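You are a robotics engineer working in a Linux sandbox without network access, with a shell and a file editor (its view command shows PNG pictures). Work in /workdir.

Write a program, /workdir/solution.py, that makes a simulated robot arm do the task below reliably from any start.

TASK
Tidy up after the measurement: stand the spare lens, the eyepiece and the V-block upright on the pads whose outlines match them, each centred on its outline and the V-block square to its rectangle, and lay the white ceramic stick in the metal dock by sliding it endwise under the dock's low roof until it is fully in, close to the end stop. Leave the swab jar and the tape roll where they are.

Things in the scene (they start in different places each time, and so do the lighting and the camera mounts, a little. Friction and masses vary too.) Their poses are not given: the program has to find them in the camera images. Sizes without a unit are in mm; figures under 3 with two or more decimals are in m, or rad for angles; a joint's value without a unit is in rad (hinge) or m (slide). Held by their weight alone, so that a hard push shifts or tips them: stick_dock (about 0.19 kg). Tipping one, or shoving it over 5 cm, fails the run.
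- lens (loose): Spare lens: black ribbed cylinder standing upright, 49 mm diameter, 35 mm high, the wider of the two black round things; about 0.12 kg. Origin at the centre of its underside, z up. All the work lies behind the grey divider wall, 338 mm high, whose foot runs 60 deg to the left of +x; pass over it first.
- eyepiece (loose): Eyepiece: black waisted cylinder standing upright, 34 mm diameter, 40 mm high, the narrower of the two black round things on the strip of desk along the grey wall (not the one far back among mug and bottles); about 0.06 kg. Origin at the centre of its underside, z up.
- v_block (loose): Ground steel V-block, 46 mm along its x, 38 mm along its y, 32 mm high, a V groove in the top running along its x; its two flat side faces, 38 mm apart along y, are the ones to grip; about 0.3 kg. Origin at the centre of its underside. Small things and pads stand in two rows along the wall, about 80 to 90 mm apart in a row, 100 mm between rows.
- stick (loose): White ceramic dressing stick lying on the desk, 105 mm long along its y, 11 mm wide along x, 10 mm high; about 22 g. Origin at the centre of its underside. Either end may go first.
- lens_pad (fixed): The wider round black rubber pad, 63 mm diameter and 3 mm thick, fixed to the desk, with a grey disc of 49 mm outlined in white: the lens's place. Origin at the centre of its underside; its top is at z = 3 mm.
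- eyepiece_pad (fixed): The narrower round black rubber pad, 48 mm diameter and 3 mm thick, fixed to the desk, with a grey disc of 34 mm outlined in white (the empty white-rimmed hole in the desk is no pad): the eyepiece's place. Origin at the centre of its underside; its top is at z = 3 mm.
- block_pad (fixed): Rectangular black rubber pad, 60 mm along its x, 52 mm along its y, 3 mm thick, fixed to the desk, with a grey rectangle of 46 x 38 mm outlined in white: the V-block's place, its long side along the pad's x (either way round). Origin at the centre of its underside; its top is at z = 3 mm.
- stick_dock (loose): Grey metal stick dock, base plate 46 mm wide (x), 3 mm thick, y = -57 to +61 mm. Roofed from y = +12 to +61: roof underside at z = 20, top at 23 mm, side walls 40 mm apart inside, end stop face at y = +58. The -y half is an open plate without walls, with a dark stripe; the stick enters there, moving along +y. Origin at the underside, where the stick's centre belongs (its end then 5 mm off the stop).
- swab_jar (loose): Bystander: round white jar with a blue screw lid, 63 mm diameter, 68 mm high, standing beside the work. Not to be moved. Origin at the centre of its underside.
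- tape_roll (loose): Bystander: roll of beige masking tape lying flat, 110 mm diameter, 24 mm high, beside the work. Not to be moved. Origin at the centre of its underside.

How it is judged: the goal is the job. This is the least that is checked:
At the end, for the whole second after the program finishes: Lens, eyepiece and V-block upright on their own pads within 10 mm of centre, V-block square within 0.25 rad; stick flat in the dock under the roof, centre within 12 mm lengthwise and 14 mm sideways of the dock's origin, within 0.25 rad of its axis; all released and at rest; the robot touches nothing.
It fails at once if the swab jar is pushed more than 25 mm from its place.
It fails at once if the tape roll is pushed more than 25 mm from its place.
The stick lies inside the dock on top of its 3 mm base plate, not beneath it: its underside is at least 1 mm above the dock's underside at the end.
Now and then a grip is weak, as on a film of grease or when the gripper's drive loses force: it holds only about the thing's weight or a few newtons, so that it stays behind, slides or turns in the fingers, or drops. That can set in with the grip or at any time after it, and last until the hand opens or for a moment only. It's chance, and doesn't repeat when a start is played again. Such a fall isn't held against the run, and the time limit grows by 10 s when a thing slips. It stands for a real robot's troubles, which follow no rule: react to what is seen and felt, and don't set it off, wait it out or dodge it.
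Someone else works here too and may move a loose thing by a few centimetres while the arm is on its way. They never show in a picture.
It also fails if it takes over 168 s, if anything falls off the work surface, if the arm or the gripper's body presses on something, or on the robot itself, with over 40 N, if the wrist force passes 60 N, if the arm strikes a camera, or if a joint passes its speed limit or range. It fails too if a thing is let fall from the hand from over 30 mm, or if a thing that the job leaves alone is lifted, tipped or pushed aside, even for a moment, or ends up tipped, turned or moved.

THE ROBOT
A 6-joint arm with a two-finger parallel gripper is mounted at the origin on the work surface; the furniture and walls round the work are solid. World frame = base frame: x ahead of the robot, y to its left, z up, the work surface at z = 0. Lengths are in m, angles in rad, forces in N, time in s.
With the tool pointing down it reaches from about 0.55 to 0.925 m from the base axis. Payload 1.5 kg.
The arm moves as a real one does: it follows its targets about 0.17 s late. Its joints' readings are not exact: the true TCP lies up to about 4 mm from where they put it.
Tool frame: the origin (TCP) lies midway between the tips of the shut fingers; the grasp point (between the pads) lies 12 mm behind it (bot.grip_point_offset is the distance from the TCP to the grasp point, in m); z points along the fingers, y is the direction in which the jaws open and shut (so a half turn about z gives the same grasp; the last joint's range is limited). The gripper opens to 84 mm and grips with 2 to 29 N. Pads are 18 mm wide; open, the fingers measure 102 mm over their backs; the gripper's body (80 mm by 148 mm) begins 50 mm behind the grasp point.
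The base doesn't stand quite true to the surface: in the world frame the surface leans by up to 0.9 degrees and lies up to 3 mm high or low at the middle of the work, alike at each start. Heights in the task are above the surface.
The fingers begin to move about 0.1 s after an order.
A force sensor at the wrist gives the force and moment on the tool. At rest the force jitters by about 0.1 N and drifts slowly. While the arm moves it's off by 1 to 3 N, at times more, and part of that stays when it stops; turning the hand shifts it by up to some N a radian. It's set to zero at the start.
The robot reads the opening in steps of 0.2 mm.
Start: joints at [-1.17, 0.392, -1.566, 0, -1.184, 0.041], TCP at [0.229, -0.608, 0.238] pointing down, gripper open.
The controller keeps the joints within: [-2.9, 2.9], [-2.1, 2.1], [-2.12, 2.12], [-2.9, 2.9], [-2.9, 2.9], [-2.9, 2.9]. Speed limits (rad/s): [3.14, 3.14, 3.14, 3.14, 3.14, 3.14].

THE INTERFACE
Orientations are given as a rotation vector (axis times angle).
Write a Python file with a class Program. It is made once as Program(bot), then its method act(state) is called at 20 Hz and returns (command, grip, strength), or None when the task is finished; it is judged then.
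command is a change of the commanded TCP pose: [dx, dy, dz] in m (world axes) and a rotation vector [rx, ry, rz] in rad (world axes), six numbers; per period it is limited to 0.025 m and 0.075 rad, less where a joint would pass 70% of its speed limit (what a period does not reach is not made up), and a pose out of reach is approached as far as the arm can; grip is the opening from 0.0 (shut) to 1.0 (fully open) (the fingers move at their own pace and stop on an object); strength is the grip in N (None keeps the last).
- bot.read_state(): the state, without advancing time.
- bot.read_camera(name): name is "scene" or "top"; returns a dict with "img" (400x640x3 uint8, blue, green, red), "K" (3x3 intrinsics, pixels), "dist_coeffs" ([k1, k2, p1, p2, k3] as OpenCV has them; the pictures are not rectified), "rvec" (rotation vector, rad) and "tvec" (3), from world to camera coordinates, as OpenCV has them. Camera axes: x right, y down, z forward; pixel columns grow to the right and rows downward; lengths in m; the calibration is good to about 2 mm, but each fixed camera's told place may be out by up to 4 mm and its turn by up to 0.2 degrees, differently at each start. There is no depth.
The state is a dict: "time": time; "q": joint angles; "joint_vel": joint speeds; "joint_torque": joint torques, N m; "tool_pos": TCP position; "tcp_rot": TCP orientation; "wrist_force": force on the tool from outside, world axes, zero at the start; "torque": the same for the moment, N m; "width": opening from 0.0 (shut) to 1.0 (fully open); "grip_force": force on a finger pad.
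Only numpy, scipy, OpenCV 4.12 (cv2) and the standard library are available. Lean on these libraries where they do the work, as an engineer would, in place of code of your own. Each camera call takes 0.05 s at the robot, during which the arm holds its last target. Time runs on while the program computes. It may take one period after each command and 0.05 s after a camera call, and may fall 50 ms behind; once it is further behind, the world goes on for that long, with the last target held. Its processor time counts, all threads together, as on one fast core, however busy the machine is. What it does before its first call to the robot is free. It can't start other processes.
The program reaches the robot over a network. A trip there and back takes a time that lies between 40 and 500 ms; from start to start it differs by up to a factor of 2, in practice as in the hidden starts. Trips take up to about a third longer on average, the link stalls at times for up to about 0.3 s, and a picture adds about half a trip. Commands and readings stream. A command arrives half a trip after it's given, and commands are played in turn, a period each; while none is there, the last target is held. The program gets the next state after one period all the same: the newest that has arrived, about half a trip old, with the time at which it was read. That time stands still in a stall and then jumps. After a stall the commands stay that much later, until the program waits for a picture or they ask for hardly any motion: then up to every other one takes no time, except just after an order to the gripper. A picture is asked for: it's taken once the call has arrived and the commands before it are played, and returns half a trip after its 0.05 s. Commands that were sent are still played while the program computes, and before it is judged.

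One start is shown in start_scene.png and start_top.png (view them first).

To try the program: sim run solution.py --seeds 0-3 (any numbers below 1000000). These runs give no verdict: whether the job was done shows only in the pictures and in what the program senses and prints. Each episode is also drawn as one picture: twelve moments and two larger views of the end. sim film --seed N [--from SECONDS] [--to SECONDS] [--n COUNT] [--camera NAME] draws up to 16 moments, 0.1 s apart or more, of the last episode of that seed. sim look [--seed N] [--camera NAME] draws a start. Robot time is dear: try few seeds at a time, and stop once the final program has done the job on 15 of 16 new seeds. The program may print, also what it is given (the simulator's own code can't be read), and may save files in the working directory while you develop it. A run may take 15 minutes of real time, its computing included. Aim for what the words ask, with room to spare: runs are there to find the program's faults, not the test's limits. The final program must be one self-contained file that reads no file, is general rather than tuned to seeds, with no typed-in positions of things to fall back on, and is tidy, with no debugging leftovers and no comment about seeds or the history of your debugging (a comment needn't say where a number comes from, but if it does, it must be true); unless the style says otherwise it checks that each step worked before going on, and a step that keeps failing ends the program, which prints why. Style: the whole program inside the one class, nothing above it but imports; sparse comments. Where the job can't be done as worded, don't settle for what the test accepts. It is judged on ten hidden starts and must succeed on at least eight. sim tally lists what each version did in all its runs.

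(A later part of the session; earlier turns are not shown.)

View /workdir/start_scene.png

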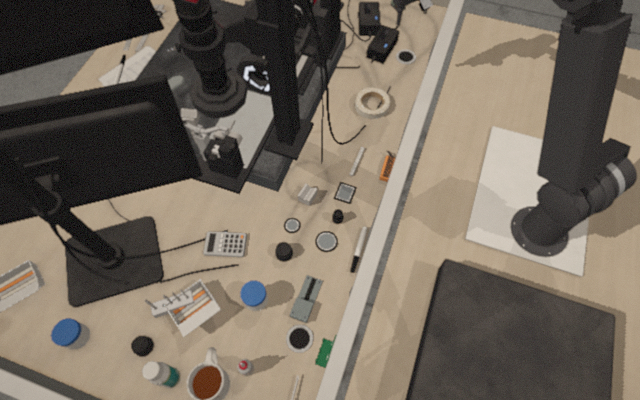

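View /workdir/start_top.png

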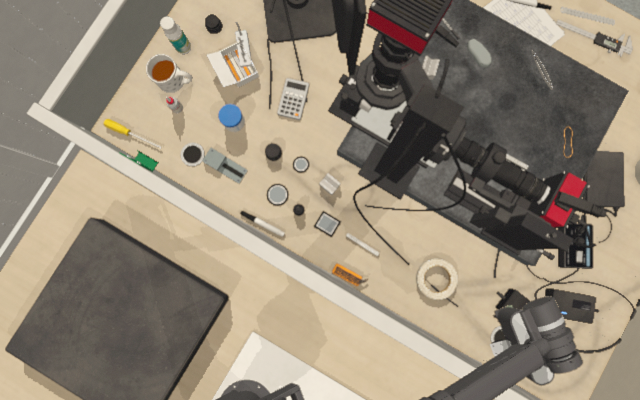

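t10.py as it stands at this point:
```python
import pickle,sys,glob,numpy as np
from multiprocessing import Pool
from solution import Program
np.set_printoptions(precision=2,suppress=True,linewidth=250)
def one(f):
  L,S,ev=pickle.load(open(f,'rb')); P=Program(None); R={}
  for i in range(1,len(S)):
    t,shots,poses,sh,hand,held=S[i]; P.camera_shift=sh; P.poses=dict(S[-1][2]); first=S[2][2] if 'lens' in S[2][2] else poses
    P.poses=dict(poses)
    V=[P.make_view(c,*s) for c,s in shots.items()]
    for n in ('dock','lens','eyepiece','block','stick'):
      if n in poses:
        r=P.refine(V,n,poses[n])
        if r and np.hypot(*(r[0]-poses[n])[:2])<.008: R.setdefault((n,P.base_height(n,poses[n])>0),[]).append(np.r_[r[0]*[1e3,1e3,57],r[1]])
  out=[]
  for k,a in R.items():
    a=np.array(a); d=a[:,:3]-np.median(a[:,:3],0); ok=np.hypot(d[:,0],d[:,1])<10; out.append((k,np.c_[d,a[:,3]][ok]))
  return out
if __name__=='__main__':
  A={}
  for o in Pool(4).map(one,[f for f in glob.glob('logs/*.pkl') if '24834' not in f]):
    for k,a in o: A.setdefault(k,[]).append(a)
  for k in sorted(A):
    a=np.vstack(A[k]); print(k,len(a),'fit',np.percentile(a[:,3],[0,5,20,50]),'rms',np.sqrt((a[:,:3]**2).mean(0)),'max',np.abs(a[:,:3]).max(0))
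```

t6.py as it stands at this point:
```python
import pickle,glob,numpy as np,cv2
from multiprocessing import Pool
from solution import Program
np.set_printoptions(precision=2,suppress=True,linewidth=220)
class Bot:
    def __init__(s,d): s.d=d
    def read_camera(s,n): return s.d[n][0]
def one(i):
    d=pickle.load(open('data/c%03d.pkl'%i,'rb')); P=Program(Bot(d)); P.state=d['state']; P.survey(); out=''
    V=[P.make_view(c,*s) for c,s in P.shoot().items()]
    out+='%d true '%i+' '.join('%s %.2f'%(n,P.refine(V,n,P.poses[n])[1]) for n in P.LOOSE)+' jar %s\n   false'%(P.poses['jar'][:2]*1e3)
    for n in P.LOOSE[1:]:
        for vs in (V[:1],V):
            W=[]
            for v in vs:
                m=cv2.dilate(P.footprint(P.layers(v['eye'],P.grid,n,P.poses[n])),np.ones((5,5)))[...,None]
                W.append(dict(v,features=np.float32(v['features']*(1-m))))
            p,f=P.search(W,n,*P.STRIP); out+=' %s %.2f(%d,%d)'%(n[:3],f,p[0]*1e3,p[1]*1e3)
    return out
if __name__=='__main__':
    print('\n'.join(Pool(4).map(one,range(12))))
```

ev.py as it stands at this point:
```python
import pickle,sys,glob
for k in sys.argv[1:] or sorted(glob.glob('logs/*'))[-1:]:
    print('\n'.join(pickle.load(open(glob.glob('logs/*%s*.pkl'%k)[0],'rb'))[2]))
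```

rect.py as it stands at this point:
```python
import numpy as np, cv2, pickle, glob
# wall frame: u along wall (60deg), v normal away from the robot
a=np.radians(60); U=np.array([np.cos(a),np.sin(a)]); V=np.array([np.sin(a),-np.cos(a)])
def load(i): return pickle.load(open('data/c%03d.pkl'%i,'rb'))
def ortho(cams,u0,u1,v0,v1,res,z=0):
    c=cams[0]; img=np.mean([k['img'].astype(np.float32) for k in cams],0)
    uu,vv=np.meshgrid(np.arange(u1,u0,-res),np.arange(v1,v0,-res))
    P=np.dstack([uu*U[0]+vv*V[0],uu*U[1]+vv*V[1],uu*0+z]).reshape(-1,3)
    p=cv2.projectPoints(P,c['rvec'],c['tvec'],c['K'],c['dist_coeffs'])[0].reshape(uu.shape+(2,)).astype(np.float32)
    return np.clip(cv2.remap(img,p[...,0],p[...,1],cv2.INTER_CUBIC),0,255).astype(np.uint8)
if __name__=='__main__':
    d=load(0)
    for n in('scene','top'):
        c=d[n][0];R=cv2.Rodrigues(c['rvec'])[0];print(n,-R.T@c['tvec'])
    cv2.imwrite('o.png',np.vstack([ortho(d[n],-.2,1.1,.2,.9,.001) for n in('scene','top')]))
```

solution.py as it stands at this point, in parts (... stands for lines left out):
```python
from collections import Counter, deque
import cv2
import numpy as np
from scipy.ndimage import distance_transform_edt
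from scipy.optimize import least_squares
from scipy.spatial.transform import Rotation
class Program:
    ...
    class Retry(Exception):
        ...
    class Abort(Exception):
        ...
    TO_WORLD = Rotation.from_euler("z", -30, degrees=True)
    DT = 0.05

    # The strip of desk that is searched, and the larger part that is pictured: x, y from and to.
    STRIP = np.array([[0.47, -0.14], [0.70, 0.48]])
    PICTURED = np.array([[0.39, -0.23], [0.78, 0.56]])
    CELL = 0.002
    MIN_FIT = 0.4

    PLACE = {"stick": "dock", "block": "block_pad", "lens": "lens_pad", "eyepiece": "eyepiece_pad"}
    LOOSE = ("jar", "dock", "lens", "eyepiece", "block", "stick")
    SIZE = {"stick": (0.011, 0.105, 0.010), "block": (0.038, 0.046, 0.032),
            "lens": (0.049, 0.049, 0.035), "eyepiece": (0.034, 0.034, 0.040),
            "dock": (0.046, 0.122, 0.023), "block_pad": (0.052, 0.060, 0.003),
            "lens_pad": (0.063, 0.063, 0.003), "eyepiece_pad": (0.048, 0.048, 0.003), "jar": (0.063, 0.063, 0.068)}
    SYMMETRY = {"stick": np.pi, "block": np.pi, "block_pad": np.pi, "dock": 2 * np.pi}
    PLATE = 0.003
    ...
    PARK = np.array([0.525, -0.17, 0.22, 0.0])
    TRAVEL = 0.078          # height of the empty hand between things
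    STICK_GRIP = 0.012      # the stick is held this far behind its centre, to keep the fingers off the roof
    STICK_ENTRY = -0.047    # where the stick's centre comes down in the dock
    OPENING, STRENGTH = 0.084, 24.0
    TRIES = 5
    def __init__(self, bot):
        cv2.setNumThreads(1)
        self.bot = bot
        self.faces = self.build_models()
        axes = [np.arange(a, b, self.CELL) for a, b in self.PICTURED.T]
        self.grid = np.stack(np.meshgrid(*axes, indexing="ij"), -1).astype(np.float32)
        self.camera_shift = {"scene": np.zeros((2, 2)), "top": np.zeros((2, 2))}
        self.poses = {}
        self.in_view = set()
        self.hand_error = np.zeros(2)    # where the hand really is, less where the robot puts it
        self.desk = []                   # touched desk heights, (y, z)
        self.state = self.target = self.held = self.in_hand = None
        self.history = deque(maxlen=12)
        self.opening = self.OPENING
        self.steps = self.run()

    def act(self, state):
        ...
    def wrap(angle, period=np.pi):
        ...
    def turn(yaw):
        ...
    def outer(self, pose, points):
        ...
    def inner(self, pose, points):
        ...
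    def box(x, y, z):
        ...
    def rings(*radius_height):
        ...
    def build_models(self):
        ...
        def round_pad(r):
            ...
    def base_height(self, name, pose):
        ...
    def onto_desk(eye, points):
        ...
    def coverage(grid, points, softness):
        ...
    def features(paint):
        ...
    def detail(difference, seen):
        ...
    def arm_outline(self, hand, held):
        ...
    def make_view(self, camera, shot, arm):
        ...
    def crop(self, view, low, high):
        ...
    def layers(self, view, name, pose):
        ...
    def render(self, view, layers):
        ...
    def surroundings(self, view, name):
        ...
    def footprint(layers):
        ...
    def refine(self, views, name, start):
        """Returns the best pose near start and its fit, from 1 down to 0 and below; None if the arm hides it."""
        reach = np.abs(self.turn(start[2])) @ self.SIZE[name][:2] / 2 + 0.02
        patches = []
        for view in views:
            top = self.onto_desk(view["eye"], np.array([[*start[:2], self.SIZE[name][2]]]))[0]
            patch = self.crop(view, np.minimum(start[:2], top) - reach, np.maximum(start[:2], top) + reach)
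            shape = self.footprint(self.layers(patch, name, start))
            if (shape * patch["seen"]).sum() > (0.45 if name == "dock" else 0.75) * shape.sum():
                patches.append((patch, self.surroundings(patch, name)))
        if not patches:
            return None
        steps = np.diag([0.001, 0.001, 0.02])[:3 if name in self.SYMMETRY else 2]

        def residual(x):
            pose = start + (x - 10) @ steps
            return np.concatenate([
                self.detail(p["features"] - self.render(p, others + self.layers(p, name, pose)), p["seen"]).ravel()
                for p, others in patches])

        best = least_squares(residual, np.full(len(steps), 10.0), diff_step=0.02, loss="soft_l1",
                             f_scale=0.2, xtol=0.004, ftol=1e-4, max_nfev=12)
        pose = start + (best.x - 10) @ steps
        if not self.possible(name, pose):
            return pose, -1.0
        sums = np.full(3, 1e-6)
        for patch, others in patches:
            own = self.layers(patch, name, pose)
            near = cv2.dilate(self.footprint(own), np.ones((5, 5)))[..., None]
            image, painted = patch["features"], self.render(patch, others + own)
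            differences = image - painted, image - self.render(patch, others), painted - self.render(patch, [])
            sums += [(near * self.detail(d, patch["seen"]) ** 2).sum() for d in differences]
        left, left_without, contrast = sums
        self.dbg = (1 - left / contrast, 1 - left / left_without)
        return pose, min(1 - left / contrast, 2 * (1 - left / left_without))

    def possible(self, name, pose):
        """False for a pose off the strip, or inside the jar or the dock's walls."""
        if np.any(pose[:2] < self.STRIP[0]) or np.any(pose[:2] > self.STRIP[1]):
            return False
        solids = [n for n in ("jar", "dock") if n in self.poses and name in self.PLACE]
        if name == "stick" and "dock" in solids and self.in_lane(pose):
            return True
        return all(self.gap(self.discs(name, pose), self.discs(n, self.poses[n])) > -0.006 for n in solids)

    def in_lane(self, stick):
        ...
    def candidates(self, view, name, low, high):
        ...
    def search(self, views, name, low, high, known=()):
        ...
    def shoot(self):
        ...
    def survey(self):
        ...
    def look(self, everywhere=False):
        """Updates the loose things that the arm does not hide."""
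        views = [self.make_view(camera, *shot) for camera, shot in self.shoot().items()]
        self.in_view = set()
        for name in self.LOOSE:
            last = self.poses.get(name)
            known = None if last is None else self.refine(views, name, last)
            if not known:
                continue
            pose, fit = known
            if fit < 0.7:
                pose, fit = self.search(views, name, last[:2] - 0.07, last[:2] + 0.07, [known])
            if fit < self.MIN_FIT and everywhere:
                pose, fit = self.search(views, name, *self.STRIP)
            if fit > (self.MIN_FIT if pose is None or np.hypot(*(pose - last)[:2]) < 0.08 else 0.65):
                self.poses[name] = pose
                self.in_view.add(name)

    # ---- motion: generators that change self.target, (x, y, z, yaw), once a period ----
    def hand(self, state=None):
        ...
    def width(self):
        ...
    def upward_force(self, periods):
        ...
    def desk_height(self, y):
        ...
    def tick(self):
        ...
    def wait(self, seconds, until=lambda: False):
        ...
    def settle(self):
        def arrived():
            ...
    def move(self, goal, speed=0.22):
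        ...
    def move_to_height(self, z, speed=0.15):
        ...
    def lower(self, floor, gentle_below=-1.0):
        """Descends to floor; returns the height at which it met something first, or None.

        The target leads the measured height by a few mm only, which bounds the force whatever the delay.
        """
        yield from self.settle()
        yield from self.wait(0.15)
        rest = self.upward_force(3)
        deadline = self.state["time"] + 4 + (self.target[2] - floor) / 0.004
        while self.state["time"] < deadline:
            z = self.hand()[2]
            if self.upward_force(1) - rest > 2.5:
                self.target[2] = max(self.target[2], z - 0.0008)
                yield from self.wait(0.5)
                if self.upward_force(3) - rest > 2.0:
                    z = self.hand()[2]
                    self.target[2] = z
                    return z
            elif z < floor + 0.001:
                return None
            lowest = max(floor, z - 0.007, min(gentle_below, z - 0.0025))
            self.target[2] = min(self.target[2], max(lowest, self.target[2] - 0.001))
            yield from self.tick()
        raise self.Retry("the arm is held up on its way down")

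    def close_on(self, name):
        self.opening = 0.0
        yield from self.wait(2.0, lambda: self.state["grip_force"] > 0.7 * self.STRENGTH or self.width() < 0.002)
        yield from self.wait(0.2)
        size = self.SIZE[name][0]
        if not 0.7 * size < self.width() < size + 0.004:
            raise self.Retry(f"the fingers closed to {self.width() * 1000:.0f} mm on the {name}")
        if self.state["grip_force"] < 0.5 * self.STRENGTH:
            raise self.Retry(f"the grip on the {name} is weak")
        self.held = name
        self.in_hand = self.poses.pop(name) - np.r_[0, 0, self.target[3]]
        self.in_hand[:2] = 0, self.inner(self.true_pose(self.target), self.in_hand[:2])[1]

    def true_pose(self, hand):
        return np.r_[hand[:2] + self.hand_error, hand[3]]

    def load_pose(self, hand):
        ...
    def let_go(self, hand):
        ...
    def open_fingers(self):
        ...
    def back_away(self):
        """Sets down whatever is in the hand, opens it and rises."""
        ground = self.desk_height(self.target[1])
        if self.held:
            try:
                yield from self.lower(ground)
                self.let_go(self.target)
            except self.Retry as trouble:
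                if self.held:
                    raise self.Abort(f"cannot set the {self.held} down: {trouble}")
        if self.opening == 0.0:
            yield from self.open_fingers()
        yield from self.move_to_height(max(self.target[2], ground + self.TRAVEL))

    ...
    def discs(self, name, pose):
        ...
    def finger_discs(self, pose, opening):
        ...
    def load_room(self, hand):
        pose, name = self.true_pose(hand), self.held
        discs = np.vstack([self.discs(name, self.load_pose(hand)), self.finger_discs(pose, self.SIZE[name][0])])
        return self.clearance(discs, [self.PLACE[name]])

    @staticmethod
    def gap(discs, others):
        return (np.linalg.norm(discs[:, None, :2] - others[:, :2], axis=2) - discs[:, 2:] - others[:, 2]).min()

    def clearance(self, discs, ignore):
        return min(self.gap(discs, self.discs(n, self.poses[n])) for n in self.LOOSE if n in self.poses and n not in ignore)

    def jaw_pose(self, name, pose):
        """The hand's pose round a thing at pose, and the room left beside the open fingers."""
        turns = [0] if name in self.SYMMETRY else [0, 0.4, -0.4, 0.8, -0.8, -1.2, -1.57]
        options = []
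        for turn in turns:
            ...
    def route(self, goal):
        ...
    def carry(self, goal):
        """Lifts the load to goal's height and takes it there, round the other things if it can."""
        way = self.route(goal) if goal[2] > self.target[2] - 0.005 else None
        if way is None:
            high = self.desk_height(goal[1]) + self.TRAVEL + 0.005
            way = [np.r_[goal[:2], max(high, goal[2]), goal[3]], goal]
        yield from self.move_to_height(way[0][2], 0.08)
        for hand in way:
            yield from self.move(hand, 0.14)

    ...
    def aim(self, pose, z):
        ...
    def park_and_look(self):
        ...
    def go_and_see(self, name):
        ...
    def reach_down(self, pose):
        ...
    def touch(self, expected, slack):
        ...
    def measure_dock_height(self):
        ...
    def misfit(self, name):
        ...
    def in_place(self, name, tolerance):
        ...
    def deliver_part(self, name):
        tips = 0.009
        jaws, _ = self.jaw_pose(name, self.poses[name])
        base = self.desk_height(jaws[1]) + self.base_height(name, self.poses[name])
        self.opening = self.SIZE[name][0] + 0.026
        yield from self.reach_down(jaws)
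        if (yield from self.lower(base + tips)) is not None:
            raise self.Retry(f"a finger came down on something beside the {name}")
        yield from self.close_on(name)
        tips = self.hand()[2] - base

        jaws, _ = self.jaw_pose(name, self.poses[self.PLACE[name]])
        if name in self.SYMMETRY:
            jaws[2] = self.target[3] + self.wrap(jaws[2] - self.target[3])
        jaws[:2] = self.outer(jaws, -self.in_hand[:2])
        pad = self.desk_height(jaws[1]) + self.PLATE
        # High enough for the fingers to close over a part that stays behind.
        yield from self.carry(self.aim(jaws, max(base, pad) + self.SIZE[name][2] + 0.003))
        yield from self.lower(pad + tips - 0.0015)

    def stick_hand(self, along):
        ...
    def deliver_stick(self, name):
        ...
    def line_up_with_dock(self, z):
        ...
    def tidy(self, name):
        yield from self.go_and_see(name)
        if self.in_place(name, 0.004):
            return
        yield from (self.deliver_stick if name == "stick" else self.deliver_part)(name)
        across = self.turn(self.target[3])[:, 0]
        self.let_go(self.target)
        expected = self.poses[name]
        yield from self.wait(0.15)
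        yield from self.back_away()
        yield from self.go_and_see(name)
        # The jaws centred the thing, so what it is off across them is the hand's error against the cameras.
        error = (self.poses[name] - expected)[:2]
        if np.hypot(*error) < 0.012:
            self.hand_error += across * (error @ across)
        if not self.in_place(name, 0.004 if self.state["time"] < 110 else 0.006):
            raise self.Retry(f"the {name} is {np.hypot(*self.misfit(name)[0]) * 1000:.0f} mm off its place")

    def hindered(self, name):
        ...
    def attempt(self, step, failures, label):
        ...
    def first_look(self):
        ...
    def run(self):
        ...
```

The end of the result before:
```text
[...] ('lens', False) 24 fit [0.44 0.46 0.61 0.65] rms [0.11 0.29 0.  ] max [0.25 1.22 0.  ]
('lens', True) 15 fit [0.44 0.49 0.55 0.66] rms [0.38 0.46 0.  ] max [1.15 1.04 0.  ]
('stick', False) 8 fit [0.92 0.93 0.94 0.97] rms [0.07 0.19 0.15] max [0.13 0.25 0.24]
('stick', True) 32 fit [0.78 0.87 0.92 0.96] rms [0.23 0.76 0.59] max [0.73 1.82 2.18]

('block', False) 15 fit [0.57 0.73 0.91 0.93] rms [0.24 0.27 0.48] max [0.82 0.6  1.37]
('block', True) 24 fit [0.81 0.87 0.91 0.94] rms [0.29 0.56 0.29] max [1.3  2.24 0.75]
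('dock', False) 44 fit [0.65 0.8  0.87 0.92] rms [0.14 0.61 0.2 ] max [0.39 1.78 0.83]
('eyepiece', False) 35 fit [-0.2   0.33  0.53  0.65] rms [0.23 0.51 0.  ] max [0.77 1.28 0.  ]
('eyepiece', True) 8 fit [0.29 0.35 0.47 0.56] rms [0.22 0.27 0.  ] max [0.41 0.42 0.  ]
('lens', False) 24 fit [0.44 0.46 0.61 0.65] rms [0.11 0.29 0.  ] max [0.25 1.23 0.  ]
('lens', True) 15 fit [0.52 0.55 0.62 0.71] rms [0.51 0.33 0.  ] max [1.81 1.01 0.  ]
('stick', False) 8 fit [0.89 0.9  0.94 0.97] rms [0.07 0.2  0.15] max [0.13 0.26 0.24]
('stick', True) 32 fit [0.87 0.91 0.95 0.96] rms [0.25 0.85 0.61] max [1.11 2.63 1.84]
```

```bash
cd /workdir; export OPENBLAS_NUM_THREADS=1; sed -i '/if name in self.FLAT/d; /^    FLAT=/d' solution.py
for k in 5 7; do sed -i -E "s/(paint\[\.\.\., 0\]\)\), np.ones\(\()[0-9], [0-9]/\1$k, $k/" solution.py; grep -c "np.ones(($k, $k)))$" solution.py; python3 t10.py; done
```

```text
2
('block', False) 15 fit [0.57 0.74 0.91 0.93] rms [0.33 0.26 0.51] max [1.19 0.56 1.66]
('block', True) 24 fit [0.8  0.86 0.9  0.94] rms [0.29 0.64 0.19] max [1.26 2.57 0.58]
('dock', False) 44 fit [0.65 0.78 0.85 0.92] rms [0.13 0.58 0.25] max [0.34 1.56 0.9 ]
('eyepiece', False) 35 fit [0.13 0.52 0.7  0.79] rms [0.15 0.43 0.  ] max [0.58 1.29 0.  ]
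('eyepiece', True) 8 fit [0.49 0.51 0.57 0.68] rms [0.1  0.14 0.  ] max [0.15 0.2  0.  ]
('lens', False) 24 fit [0.65 0.67 0.77 0.81] rms [0.15 0.19 0.  ] max [0.62 0.7  0.  ]
('lens', True) 15 fit [0.54 0.61 0.66 0.76] rms [0.56 0.2  0.  ] max [2.15 0.68 0.  ]
('stick', False) 8 fit [0.82 0.85 0.93 0.97] rms [0.08 0.35 0.14] max [0.12 0.52 0.22]
('stick', True) 32 fit [0.81 0.9  0.95 0.97] rms [0.27 1.13 0.9 ] max [0.81 4.23 3.06]
1
('block', False) 15 fit [0.58 0.74 0.9  0.92] rms [0.32 0.24 0.49] max [1.17 0.49 1.66]
('block', True) 24 fit [0.81 0.86 0.91 0.94] rms [0.29 0.63 0.23] max [1.27 2.58 0.73]
('dock', False) 44 fit [0.65 0.78 0.85 0.92] rms [0.14 0.55 0.24] max [0.35 1.45 0.81]
('eyepiece', False) 35 fit [0.17 0.55 0.71 0.8 ] rms [0.16 0.43 0.  ] max [0.53 1.25 0.  ]
('eyepiece', True) 8 fit [0.5  0.53 0.59 0.69] rms [0.1  0.14 0.  ] max [0.16 0.21 0.  ]
('lens', False) 24 fit [0.63 0.68 0.78 0.83] rms [0.18 0.18 0.  ] max [0.8  0.62 0.  ]
('lens', True) 15 fit [0.57 0.63 0.68 0.77] rms [0.51 0.18 0.  ] max [1.95 0.56 0.  ]
('stick', False) 8 fit [0.82 0.85 0.93 0.97] rms [0.08 0.34 0.14] max [0.12 0.51 0.21]
('stick', True) 32 fit [0.82 0.9  0.95 0.97] rms [0.29 1.14 0.91] max [0.98 4.31 3.04]
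```

```bash
cd /workdir; export OPENBLAS_NUM_THREADS=1; cp v_before_shade.py solution.py; python3 - <<'E'
s=open('solution.py').read()
def rep(a,b):
    global s
    assert s.count(a)==1,(s.count(a),a); s=s.replace(a,b)
def between(a,b,new):
    global s
    i=s.index(a); j=s.index(b,i); s=s[:i]+new+s[j:]
between('        if not self.possible(name, pose):','    def possible','''        return pose, self.fit(patches, name, pose) if self.possible(name, pose) else -1.0

    def fit(self, patches, name, pose):
        """High only if the painting matches the picture, and matches it better than without the thing."""
        parts = []
        for eye, grid, seen, image, others in patches:
            own = self.layers(eye, grid, name, pose)
            near = cv2.dilate(self.footprint(own), np.ones((5, 5))) > 0.5
            painted, without = self.render(grid, others + own), self.render(grid, others)
            parts.append([self.detail(d, seen)[near].ravel()
                          for d in (image - without, painted - without, painted - self.render(grid, []))])
        found, expected, contrast = np.hstack(parts)
        gain = np.clip(found @ expected / (expected @ expected + 1e-6), 0.5, 1)    # less in a shadow
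        left = np.sum((found - gain * expected) ** 2)
        return min(1 - left / (gain * contrast @ contrast + 1e-6), 1.5 * (1 - left / (found @ found + 1e-6)))

''')
rep('        tips = 0.009\n','        tips = max(self.SIZE[name][2] - 0.026, 0.008)    # above the base, clear of a flared foot\n')
# unseen things get a wider berth
rep('''        return self.clearance(discs, [self.PLACE[name]])
''','''        return self.clearance(discs, [self.PLACE[name]], self.unseen)
''')
rep('''    def clearance(self, discs, ignore):
        return min(self.gap(discs, self.discs(n, self.poses[n])) for n in self.LOOSE if n in self.poses and n not in ignore)
''','''    def clearance(self, discs, ignore, doubtful=()):
        return min(self.gap(discs, self.discs(n, self.poses[n])) - 0.025 * (n in doubtful)
                   for n in self.LOOSE if n in self.poses and n not in ignore)
''')
rep('''        self.in_hand[:2] = 0, self.inner(self.true_pose(self.target), self.in_hand[:2])[1]
''','''        self.in_hand[:2] = 0, self.inner(self.true_pose(self.target), self.in_hand[:2])[1]
        self.unseen = set(self.poses) & set(self.LOOSE) - self.in_view
        if self.unseen:    # they may have been moved into the way
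            self.look()
''')
rep('''                self.in_view.add(name)
''','''                self.in_view.add(name)
        self.unseen -= self.in_view
''')
rep('self.in_view = set()\n        self.hand_error','self.in_view, self.unseen = set(), set()\n        self.hand_error')
rep('high = self.desk_height(goal[1]) + self.TRAVEL + 0.005','high = self.desk_height(goal[1]) + self.TRAVEL')
rep('''        self.let_go(self.target)
        expected = self.poses[name]
        yield from self.wait(0.15)
''','''        yield from self.wait(0.15)
        self.let_go(self.hand())
        expected = self.poses[name]
''')
rep('self.hand_error += across * (error @ across)','self.hand_error += 0.7 * across * (error @ across)')
open('solution.py','w').write(s)
E
python3 t10.py; python3 t6.py | grep false | tr ' ' '\n' | grep -E '^0\.[1-9]'
```

```text
('block', False) 15 fit [0.56 0.75 0.88 0.92] rms [0.36 0.28 0.4 ] max [1.35 0.9  1.05]
('block', True) 24 fit [0.76 0.86 0.91 0.94] rms [0.28 0.39 0.31] max [1.19 0.97 1.14]
('dock', False) 44 fit [0.63 0.78 0.87 0.92] rms [0.12 0.58 0.2 ] max [0.34 1.55 0.73]
('eyepiece', False) 35 fit [0.13 0.63 0.7  0.78] rms [0.2  0.47 0.  ] max [0.77 1.39 0.  ]
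('eyepiece', True) 8 fit [0.45 0.45 0.51 0.66] rms [0.12 0.29 0.  ] max [0.16 0.57 0.  ]
('lens', False) 24 fit [0.57 0.67 0.76 0.82] rms [0.21 0.19 0.  ] max [0.91 0.61 0.  ]
('lens', True) 15 fit [0.51 0.59 0.66 0.76] rms [0.43 0.14 0.  ] max [1.6  0.53 0.  ]
('stick', False) 8 fit [0.9  0.91 0.94 0.97] rms [0.07 0.22 0.16] max [0.13 0.3  0.25]
('stick', True) 32 fit [0.85 0.9  0.95 0.97] rms [0.18 0.62 0.78] max [0.61 2.11 2.91]
0.20(510,396)
0.19(550,-37)
0.14(550,-36)
0.10(552,-36)
0.18(552,-41)
```

```bash
cd /workdir; sed -i 's/MIN_FIT = 0.4/MIN_FIT = 0.35/' solution.py; python3 mkdev.py; sim run dev.py --seeds 4-9 | grep -v drawn
```

```text
seed 4: ran (91.07 s, 4.77 s of it while the program computed)
  peaks (forces smoothed over 0.04 s; joint_speed as a share of its limit): {'wrist_N': 15.18, 'joint_speed': 0.49}
  printed:
    26467_1218
    Done: everything is seen in its place.
    desk [-71.8  -4.5 375.1   0.4] herr [-1.4  0.2] stick [-0.3  0.3] -0.01 block [-1.5 -0.7] -0.01 lens [1.2 1.8] 0.00 eyepiece [0.3 1.4] 0.00
seed 5: ran (87.44 s, 7.66 s of it while the program computed)
  peaks (forces smoothed over 0.04 s; joint_speed as a share of its limit): {'wrist_N': 15.19, 'joint_speed': 0.53}
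  printed:
    26467_1490
    Done: everything is seen in its place.
    desk [-78.2  -4.5 390.6   0.5] herr [ 2.7 -0. ] stick [4.6 1.3] -0.01 block [-1.4 -0.6] 0.00 lens [ 1.1 -0.1] 0.00 eyepiece [0.5 2.2] 0.00
seed 6: ran (87.06 s, 4.09 s of it while the program computed)
  peaks (forces smoothed over 0.04 s; joint_speed as a share of its limit): {'wrist_N': 15.32, 'joint_speed': 0.53}
  printed:
    26467_2160
    59.7 s: a finger came down on something beside the lens
    66.0 s: a finger came down on something beside the lens
    72.6 s: a finger came down on something beside the lens
    78.8 s: a finger came down on something beside the lens
    85.1 s: a finger came down on something beside the lens
    Stopped: lens: failed 5 times, last because a finger came down on something beside the lens
    desk [371.4   0.2 -59.5  -4.3] herr [1.5 0.2] stick [2.3 0.8] 0.02 block [0.5 2.4] -0.01 lens [ -4.1 -97.5] 0.00 eyepiece [-114.6 -156.1] 0.00
seed 7: ran (95.72 s, 5.1 s of it while the program computed)
  peaks (forces smoothed over 0.04 s; joint_speed as a share of its limit): {'wrist_N': 14.84, 'joint_speed': 0.53}
  printed:
    26467_3030
    Done: everything is seen in its place.
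    desk [372.5   0.3 -69.5  -4.4] herr [0.1 0.2] stick [-0.4  0.7] -0.00 block [-0.7  0.5] -0.02 lens [1.5 1.8] 0.00 eyepiece [2.7 0.1] 0.00
seed 8: ran (102.09 s, 6.47 s of it while the program computed)
  peaks (forces smoothed over 0.04 s; joint_speed as a share of its limit): {'wrist_N': 14.91, 'joint_speed': 0.53}; upsets: ['lens was moved 16 mm at 6.4 s']
  printed:
    26544_0641
    Done: everything is seen in its place.
    desk [371.8   0.2 -68.7  -4.4] herr [ 2.9 -0.2] stick [1.7 0.8] 0.02 block [0.8 0.3] -0.04 lens [2.7 1.2] 0.00 eyepiece [0.8 0.7] 0.00
    7.6 MOVED lens [ 1.3 15.5  0. ] 0.66
seed 9: ran (95.56 s, 4.92 s of it while the program computed)
  peaks (forces smoothed over 0.04 s; joint_speed as a share of its limit): {'wrist_N': 14.8, 'joint_speed': 0.53}; upsets: ['lens was moved 22 mm at 6.6 s']
  printed:
    26563_2208
    Done: everything is seen in its place.
    desk [379.8   0.3 -57.9  -4.3] herr [ 0.8 -0. ] stick [ 0.5 -0.1] 0.01 block [0.7 0.2] -0.00 lens [-0.5  1. ] 0.00 eyepiece [ 0.9 -0.3] 0.00
    7.7 MOVED lens [-11.4 -18.5   0. ] 0.64
6 run
```

```bash
cd /workdir; python3 ev.py 26467_2160 | tail -16 | cut -c1-200; python3 - <<'E'
import pickle,numpy as np
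from solution import Program
np.set_printoptions(precision=1,suppress=True,linewidth=200)
L,S,ev=pickle.load(open('logs/26467_2160.pkl','rb')); P=Program(None)
for st,tg,op,h in L[::4]:
    if 56<st['time']<60.2: print('%.2f'%st['time'],P.hand(st)*[1e3,1e3,1e3,57],st['wrist_force'],st['torque'].round(2).tolist(),round(st['width']*84,1),round(st['grip_force'],1))
print({k:v*[1e3,1e3,57] for k,v in S[-1][2].items()})
E
ls -t pics | head -8
```

```bash
cd /workdir; sim film --seed 6 --from 58 --to 60 --n 4 --camera top
```

```text
40.2 look [524.9  -1.7  75.6] cpu 0.18 jar 0.91 [0. 0. 0.] dock 0.92 [0.2 0.6 0.2] lens 0.85 [-0.   0.1  0. ] eyepiece 0.77 [ 0.2 -1.1  0. ] block 0.93 [ 0.1 -0.3  0.6] stick 0.98 [-0.5  0.6  0.4]
44.7 lower floor 5.1 None took 2.9 F 0.9
45.5 close block 37.7 23.9
45.5 route cpu 0.04 None
51.0 lower floor 8.5 9.8 took 3.0 F 11.8
53.0 look [537.4 158.7  77.1] cpu 0.17 jar 0.90 [0. 0. 0.] dock 0.89 [-0.1  0.3 -0. ] lens 0.92 [-0.1  0.1  0. ] block 0.85 [-0.2  2.6 -0.8] stick 0.97 [ 0.3 -0.1 -0.5]
54.8 look [599.5  49.3  76.4] cpu 0.24 jar 0.90 [0. 0. 0.] dock 0.92 [ 0.1 -0.2 -0. ] lens 0.83 [0. 0. 0.] eyepiece 0.67 [-0.  -0.5  0. ] block 0.92 [ 0.6 -0.2  0.2] stick 0.98 [-0.3  0.2  0.4]
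59.7 lower floor 6.6 9.9 took 3.2 F 15.0
61.2 look [600.7  49.3  76.1] cpu 0.21 jar 0.90 [0. 0. 0.] dock 0.92 [0. 0. 0.] lens 0.83 [0. 0. 0.] eyepiece 0.66 [-0. -0.  0.] block 0.91 [0.1 0.  0. ] stick 0.98 [0. 0. 0.]
66.0 lower floor 6.6 9.9 took 3.1 F 14.6
67.4 look [600.7  49.3  76.1] cpu 0.21 jar 0.90 [0. 0. 0.] dock 0.92 [0. 0. 0.] lens 0.85 [0. 0. 0.] eyepiece 0.67 [-0. -0.  0.] block 0.92 [0. 0. 0.] stick 0.98 [0. 0. 0.]
72.6 lower floor 6.6 9.9 took 3.5 F 13.9
74.0 look [600.8  49.5  76.1] cpu 0.22 jar 0.90 [0. 0. 0.] dock 0.92 [0. 0. 0.] lens 0.82 [0. 0. 0.] eyepiece 0.67 [-0. -0.  0.] block 0.92 [ 0.  -0.1  0.1] stick 0.98 [-0. -0. -0.]
78.8 lower floor 6.6 9.9 took 3.1 F 14.3
80.3 look [600.7  49.3  76.1] cpu 0.15 jar 0.90 [0. 0. 0.] dock 0.92 [0. 0. 0.] lens 0.82 [ 0. -0.  0.] eyepiece 0.70 [0. 0. 0.] block 0.92 [ 0.  -0.  -0.1] stick 0.98 [0. 0. 0.]
85.1 lower floor 6.5 9.9 took 3.2 F 14.9
56.04 [606.6  57.   76.1  -0.3] [ 0.9 -1.5  0.9] [-0.08, -0.01, -0.03] 70.4 0.0
56.24 [624.9  91.4  76.   -0.1] [ 2.6 -1.6  0.3] [-0.04, -0.06, -0.02] 74.9 0.0
56.44 [635.9 115.3  75.4   0.1] [ 2.3 -1.2  0.5] [-0.03, -0.05, -0.03] 74.9 0.0
56.63 [638.6 118.5  67.1   0. ] [ 1.9 -2.1  0.6] [-0.05, -0.04, -0.02] 74.9 0.0
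56.84 [638.  118.4  45.5   0. ] [ 2.3 -1.8 -0.3] [-0.07, -0.04, -0.03] 74.9 0.0
57.04 [637.8 118.3  41.4   0. ] [ 1.9 -1.9  0.2] [-0.05, -0.05, -0.04] 74.9 0.0
57.24 [637.7 118.4  41.2   0. ] [ 2.  -1.8  0. ] [-0.04, -0.06, -0.04] 74.9 0.0
57.44 [637.7 118.3  40.9   0. ] [ 1.6 -1.7  0. ] [-0.06, -0.06, -0.04] 74.9 0.0
57.64 [637.5 118.3  37.4   0. ] [ 1.9 -2.   0. ] [-0.06, -0.03, -0.04] 74.9 0.0
57.83 [637.4 118.3  34.    0. ] [ 1.9 -1.8 -0. ] [-0.05, -0.03, -0.02] 74.9 0.0
58.03 [637.5 118.3  30.5   0. ] [ 1.8 -2.1  0.1] [-0.06, -0.03, -0.03] 74.9 0.0
58.24 [637.5 118.3  26.8   0. ] [ 1.8 -1.7  0.4] [-0.04, -0.01, -0.04] 74.9 0.0
58.44 [637.5 118.3  23.4   0. ] [ 1.8 -1.7  0.3] [-0.03, -0.04, -0.04] 74.9 0.0
58.63 [637.5 118.3  20.    0. ] [ 1.8 -1.4  0.4] [-0.03, -0.02, -0.05] 74.9 0.0
58.83 [637.5 118.3  16.4   0. ] [ 1.5 -2.  -0. ] [-0.04, -0.03, -0.02] 74.9 0.0
59.04 [637.5 118.3  12.8   0. ] [ 1.9 -1.9  0.1] [-0.05, -0.04, -0.05] 74.9 0.0
59.24 [638.3 118.5  10.1  -0. ] [-0.2 -1.2  9.6] [-0.41, -0.41, -0.08] 74.9 0.0
59.43 [639.1 118.7   9.9  -0. ] [-1.7 -0.2 14.5] [-0.53, -0.52, -0.13] 74.9 0.0
59.63 [639.1 118.6   9.9  -0. ] [-0.8 -0.8 13.9] [-0.56, -0.59, -0.08] 74.9 0.0
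59.84 [639.1 118.6   9.9  -0. ] [ 0.7 -1.4 11.7] [-0.51, -0.59, -0.06] 74.9 0.0
60.04 [639.  118.6  10.    0. ] [ 3.5 -2.6  7.5] [-0.45, -0.65, -0.01] 74.9 0.0
{'lens_pad': array([643.1, 216.1,   0. ]), 'block_pad': array([537.1, 226. ,  -0.1]), 'eyepiece_pad': array([642.9, 296.8,   0. ]), 'jar': array([675. , 443.1,   0. ]), 'dock': array([525.4, 396.3,   6.3]), 'lens': array([639. , 118.6,   0. ]), 'eyepiece': array([528.3, 140.7,   0. ]), 'stick': array([527.6, 397.3,   7.4]), 'block': array([537.6, 228.4,  -0.5])}
film_27_9.png
film_27_8.png
film_27_7.png
film_27_6.png
film_27_5.png
film_27_4.png
film_21_3.png
film_21_2.png
```

```text
picture: /workdir/pics/part_0_6.png
```

```bash
cd /workdir; cat > v5.py <<'E'
from rect import *
from solution import Program
out=[]
for z in (0.0,.04,.06,.075,.09,.105):
    r=[]
    for n in('scene','top'):
        im=np.mean([ortho(load(i)[n],-.1,.22,.66,.82,.0007,z).astype(float) for i in range(12)],0); im=(255*(im/255)**.6).astype(np.uint8)
        for u in np.arange(-.1,.22,.02): x=int((.22-u)/.0007); cv2.line(im,(x,0),(x,6),(0,0,255),1); cv2.putText(im,'%d'%round(u*100),(x-8,18),0,.35,(0,255,255),1)
        for v in np.arange(.68,.82,.02): y=int((.82-v)/.0007); cv2.line(im,(0,y),(6,y),(0,0,255),1); cv2.putText(im,'%d'%round(v*100),(8,y+4),0,.35,(0,0,255),1)
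        cv2.putText(im,str(z),(380,215),0,.6,(0,120,0),2); r.append(im)
    out.append(np.hstack(r))
cv2.imwrite('o.png',np.vstack(out))
E
python3 v5.py
```

View /workdir/o.png

View /workdir/pics/part_0_6.png

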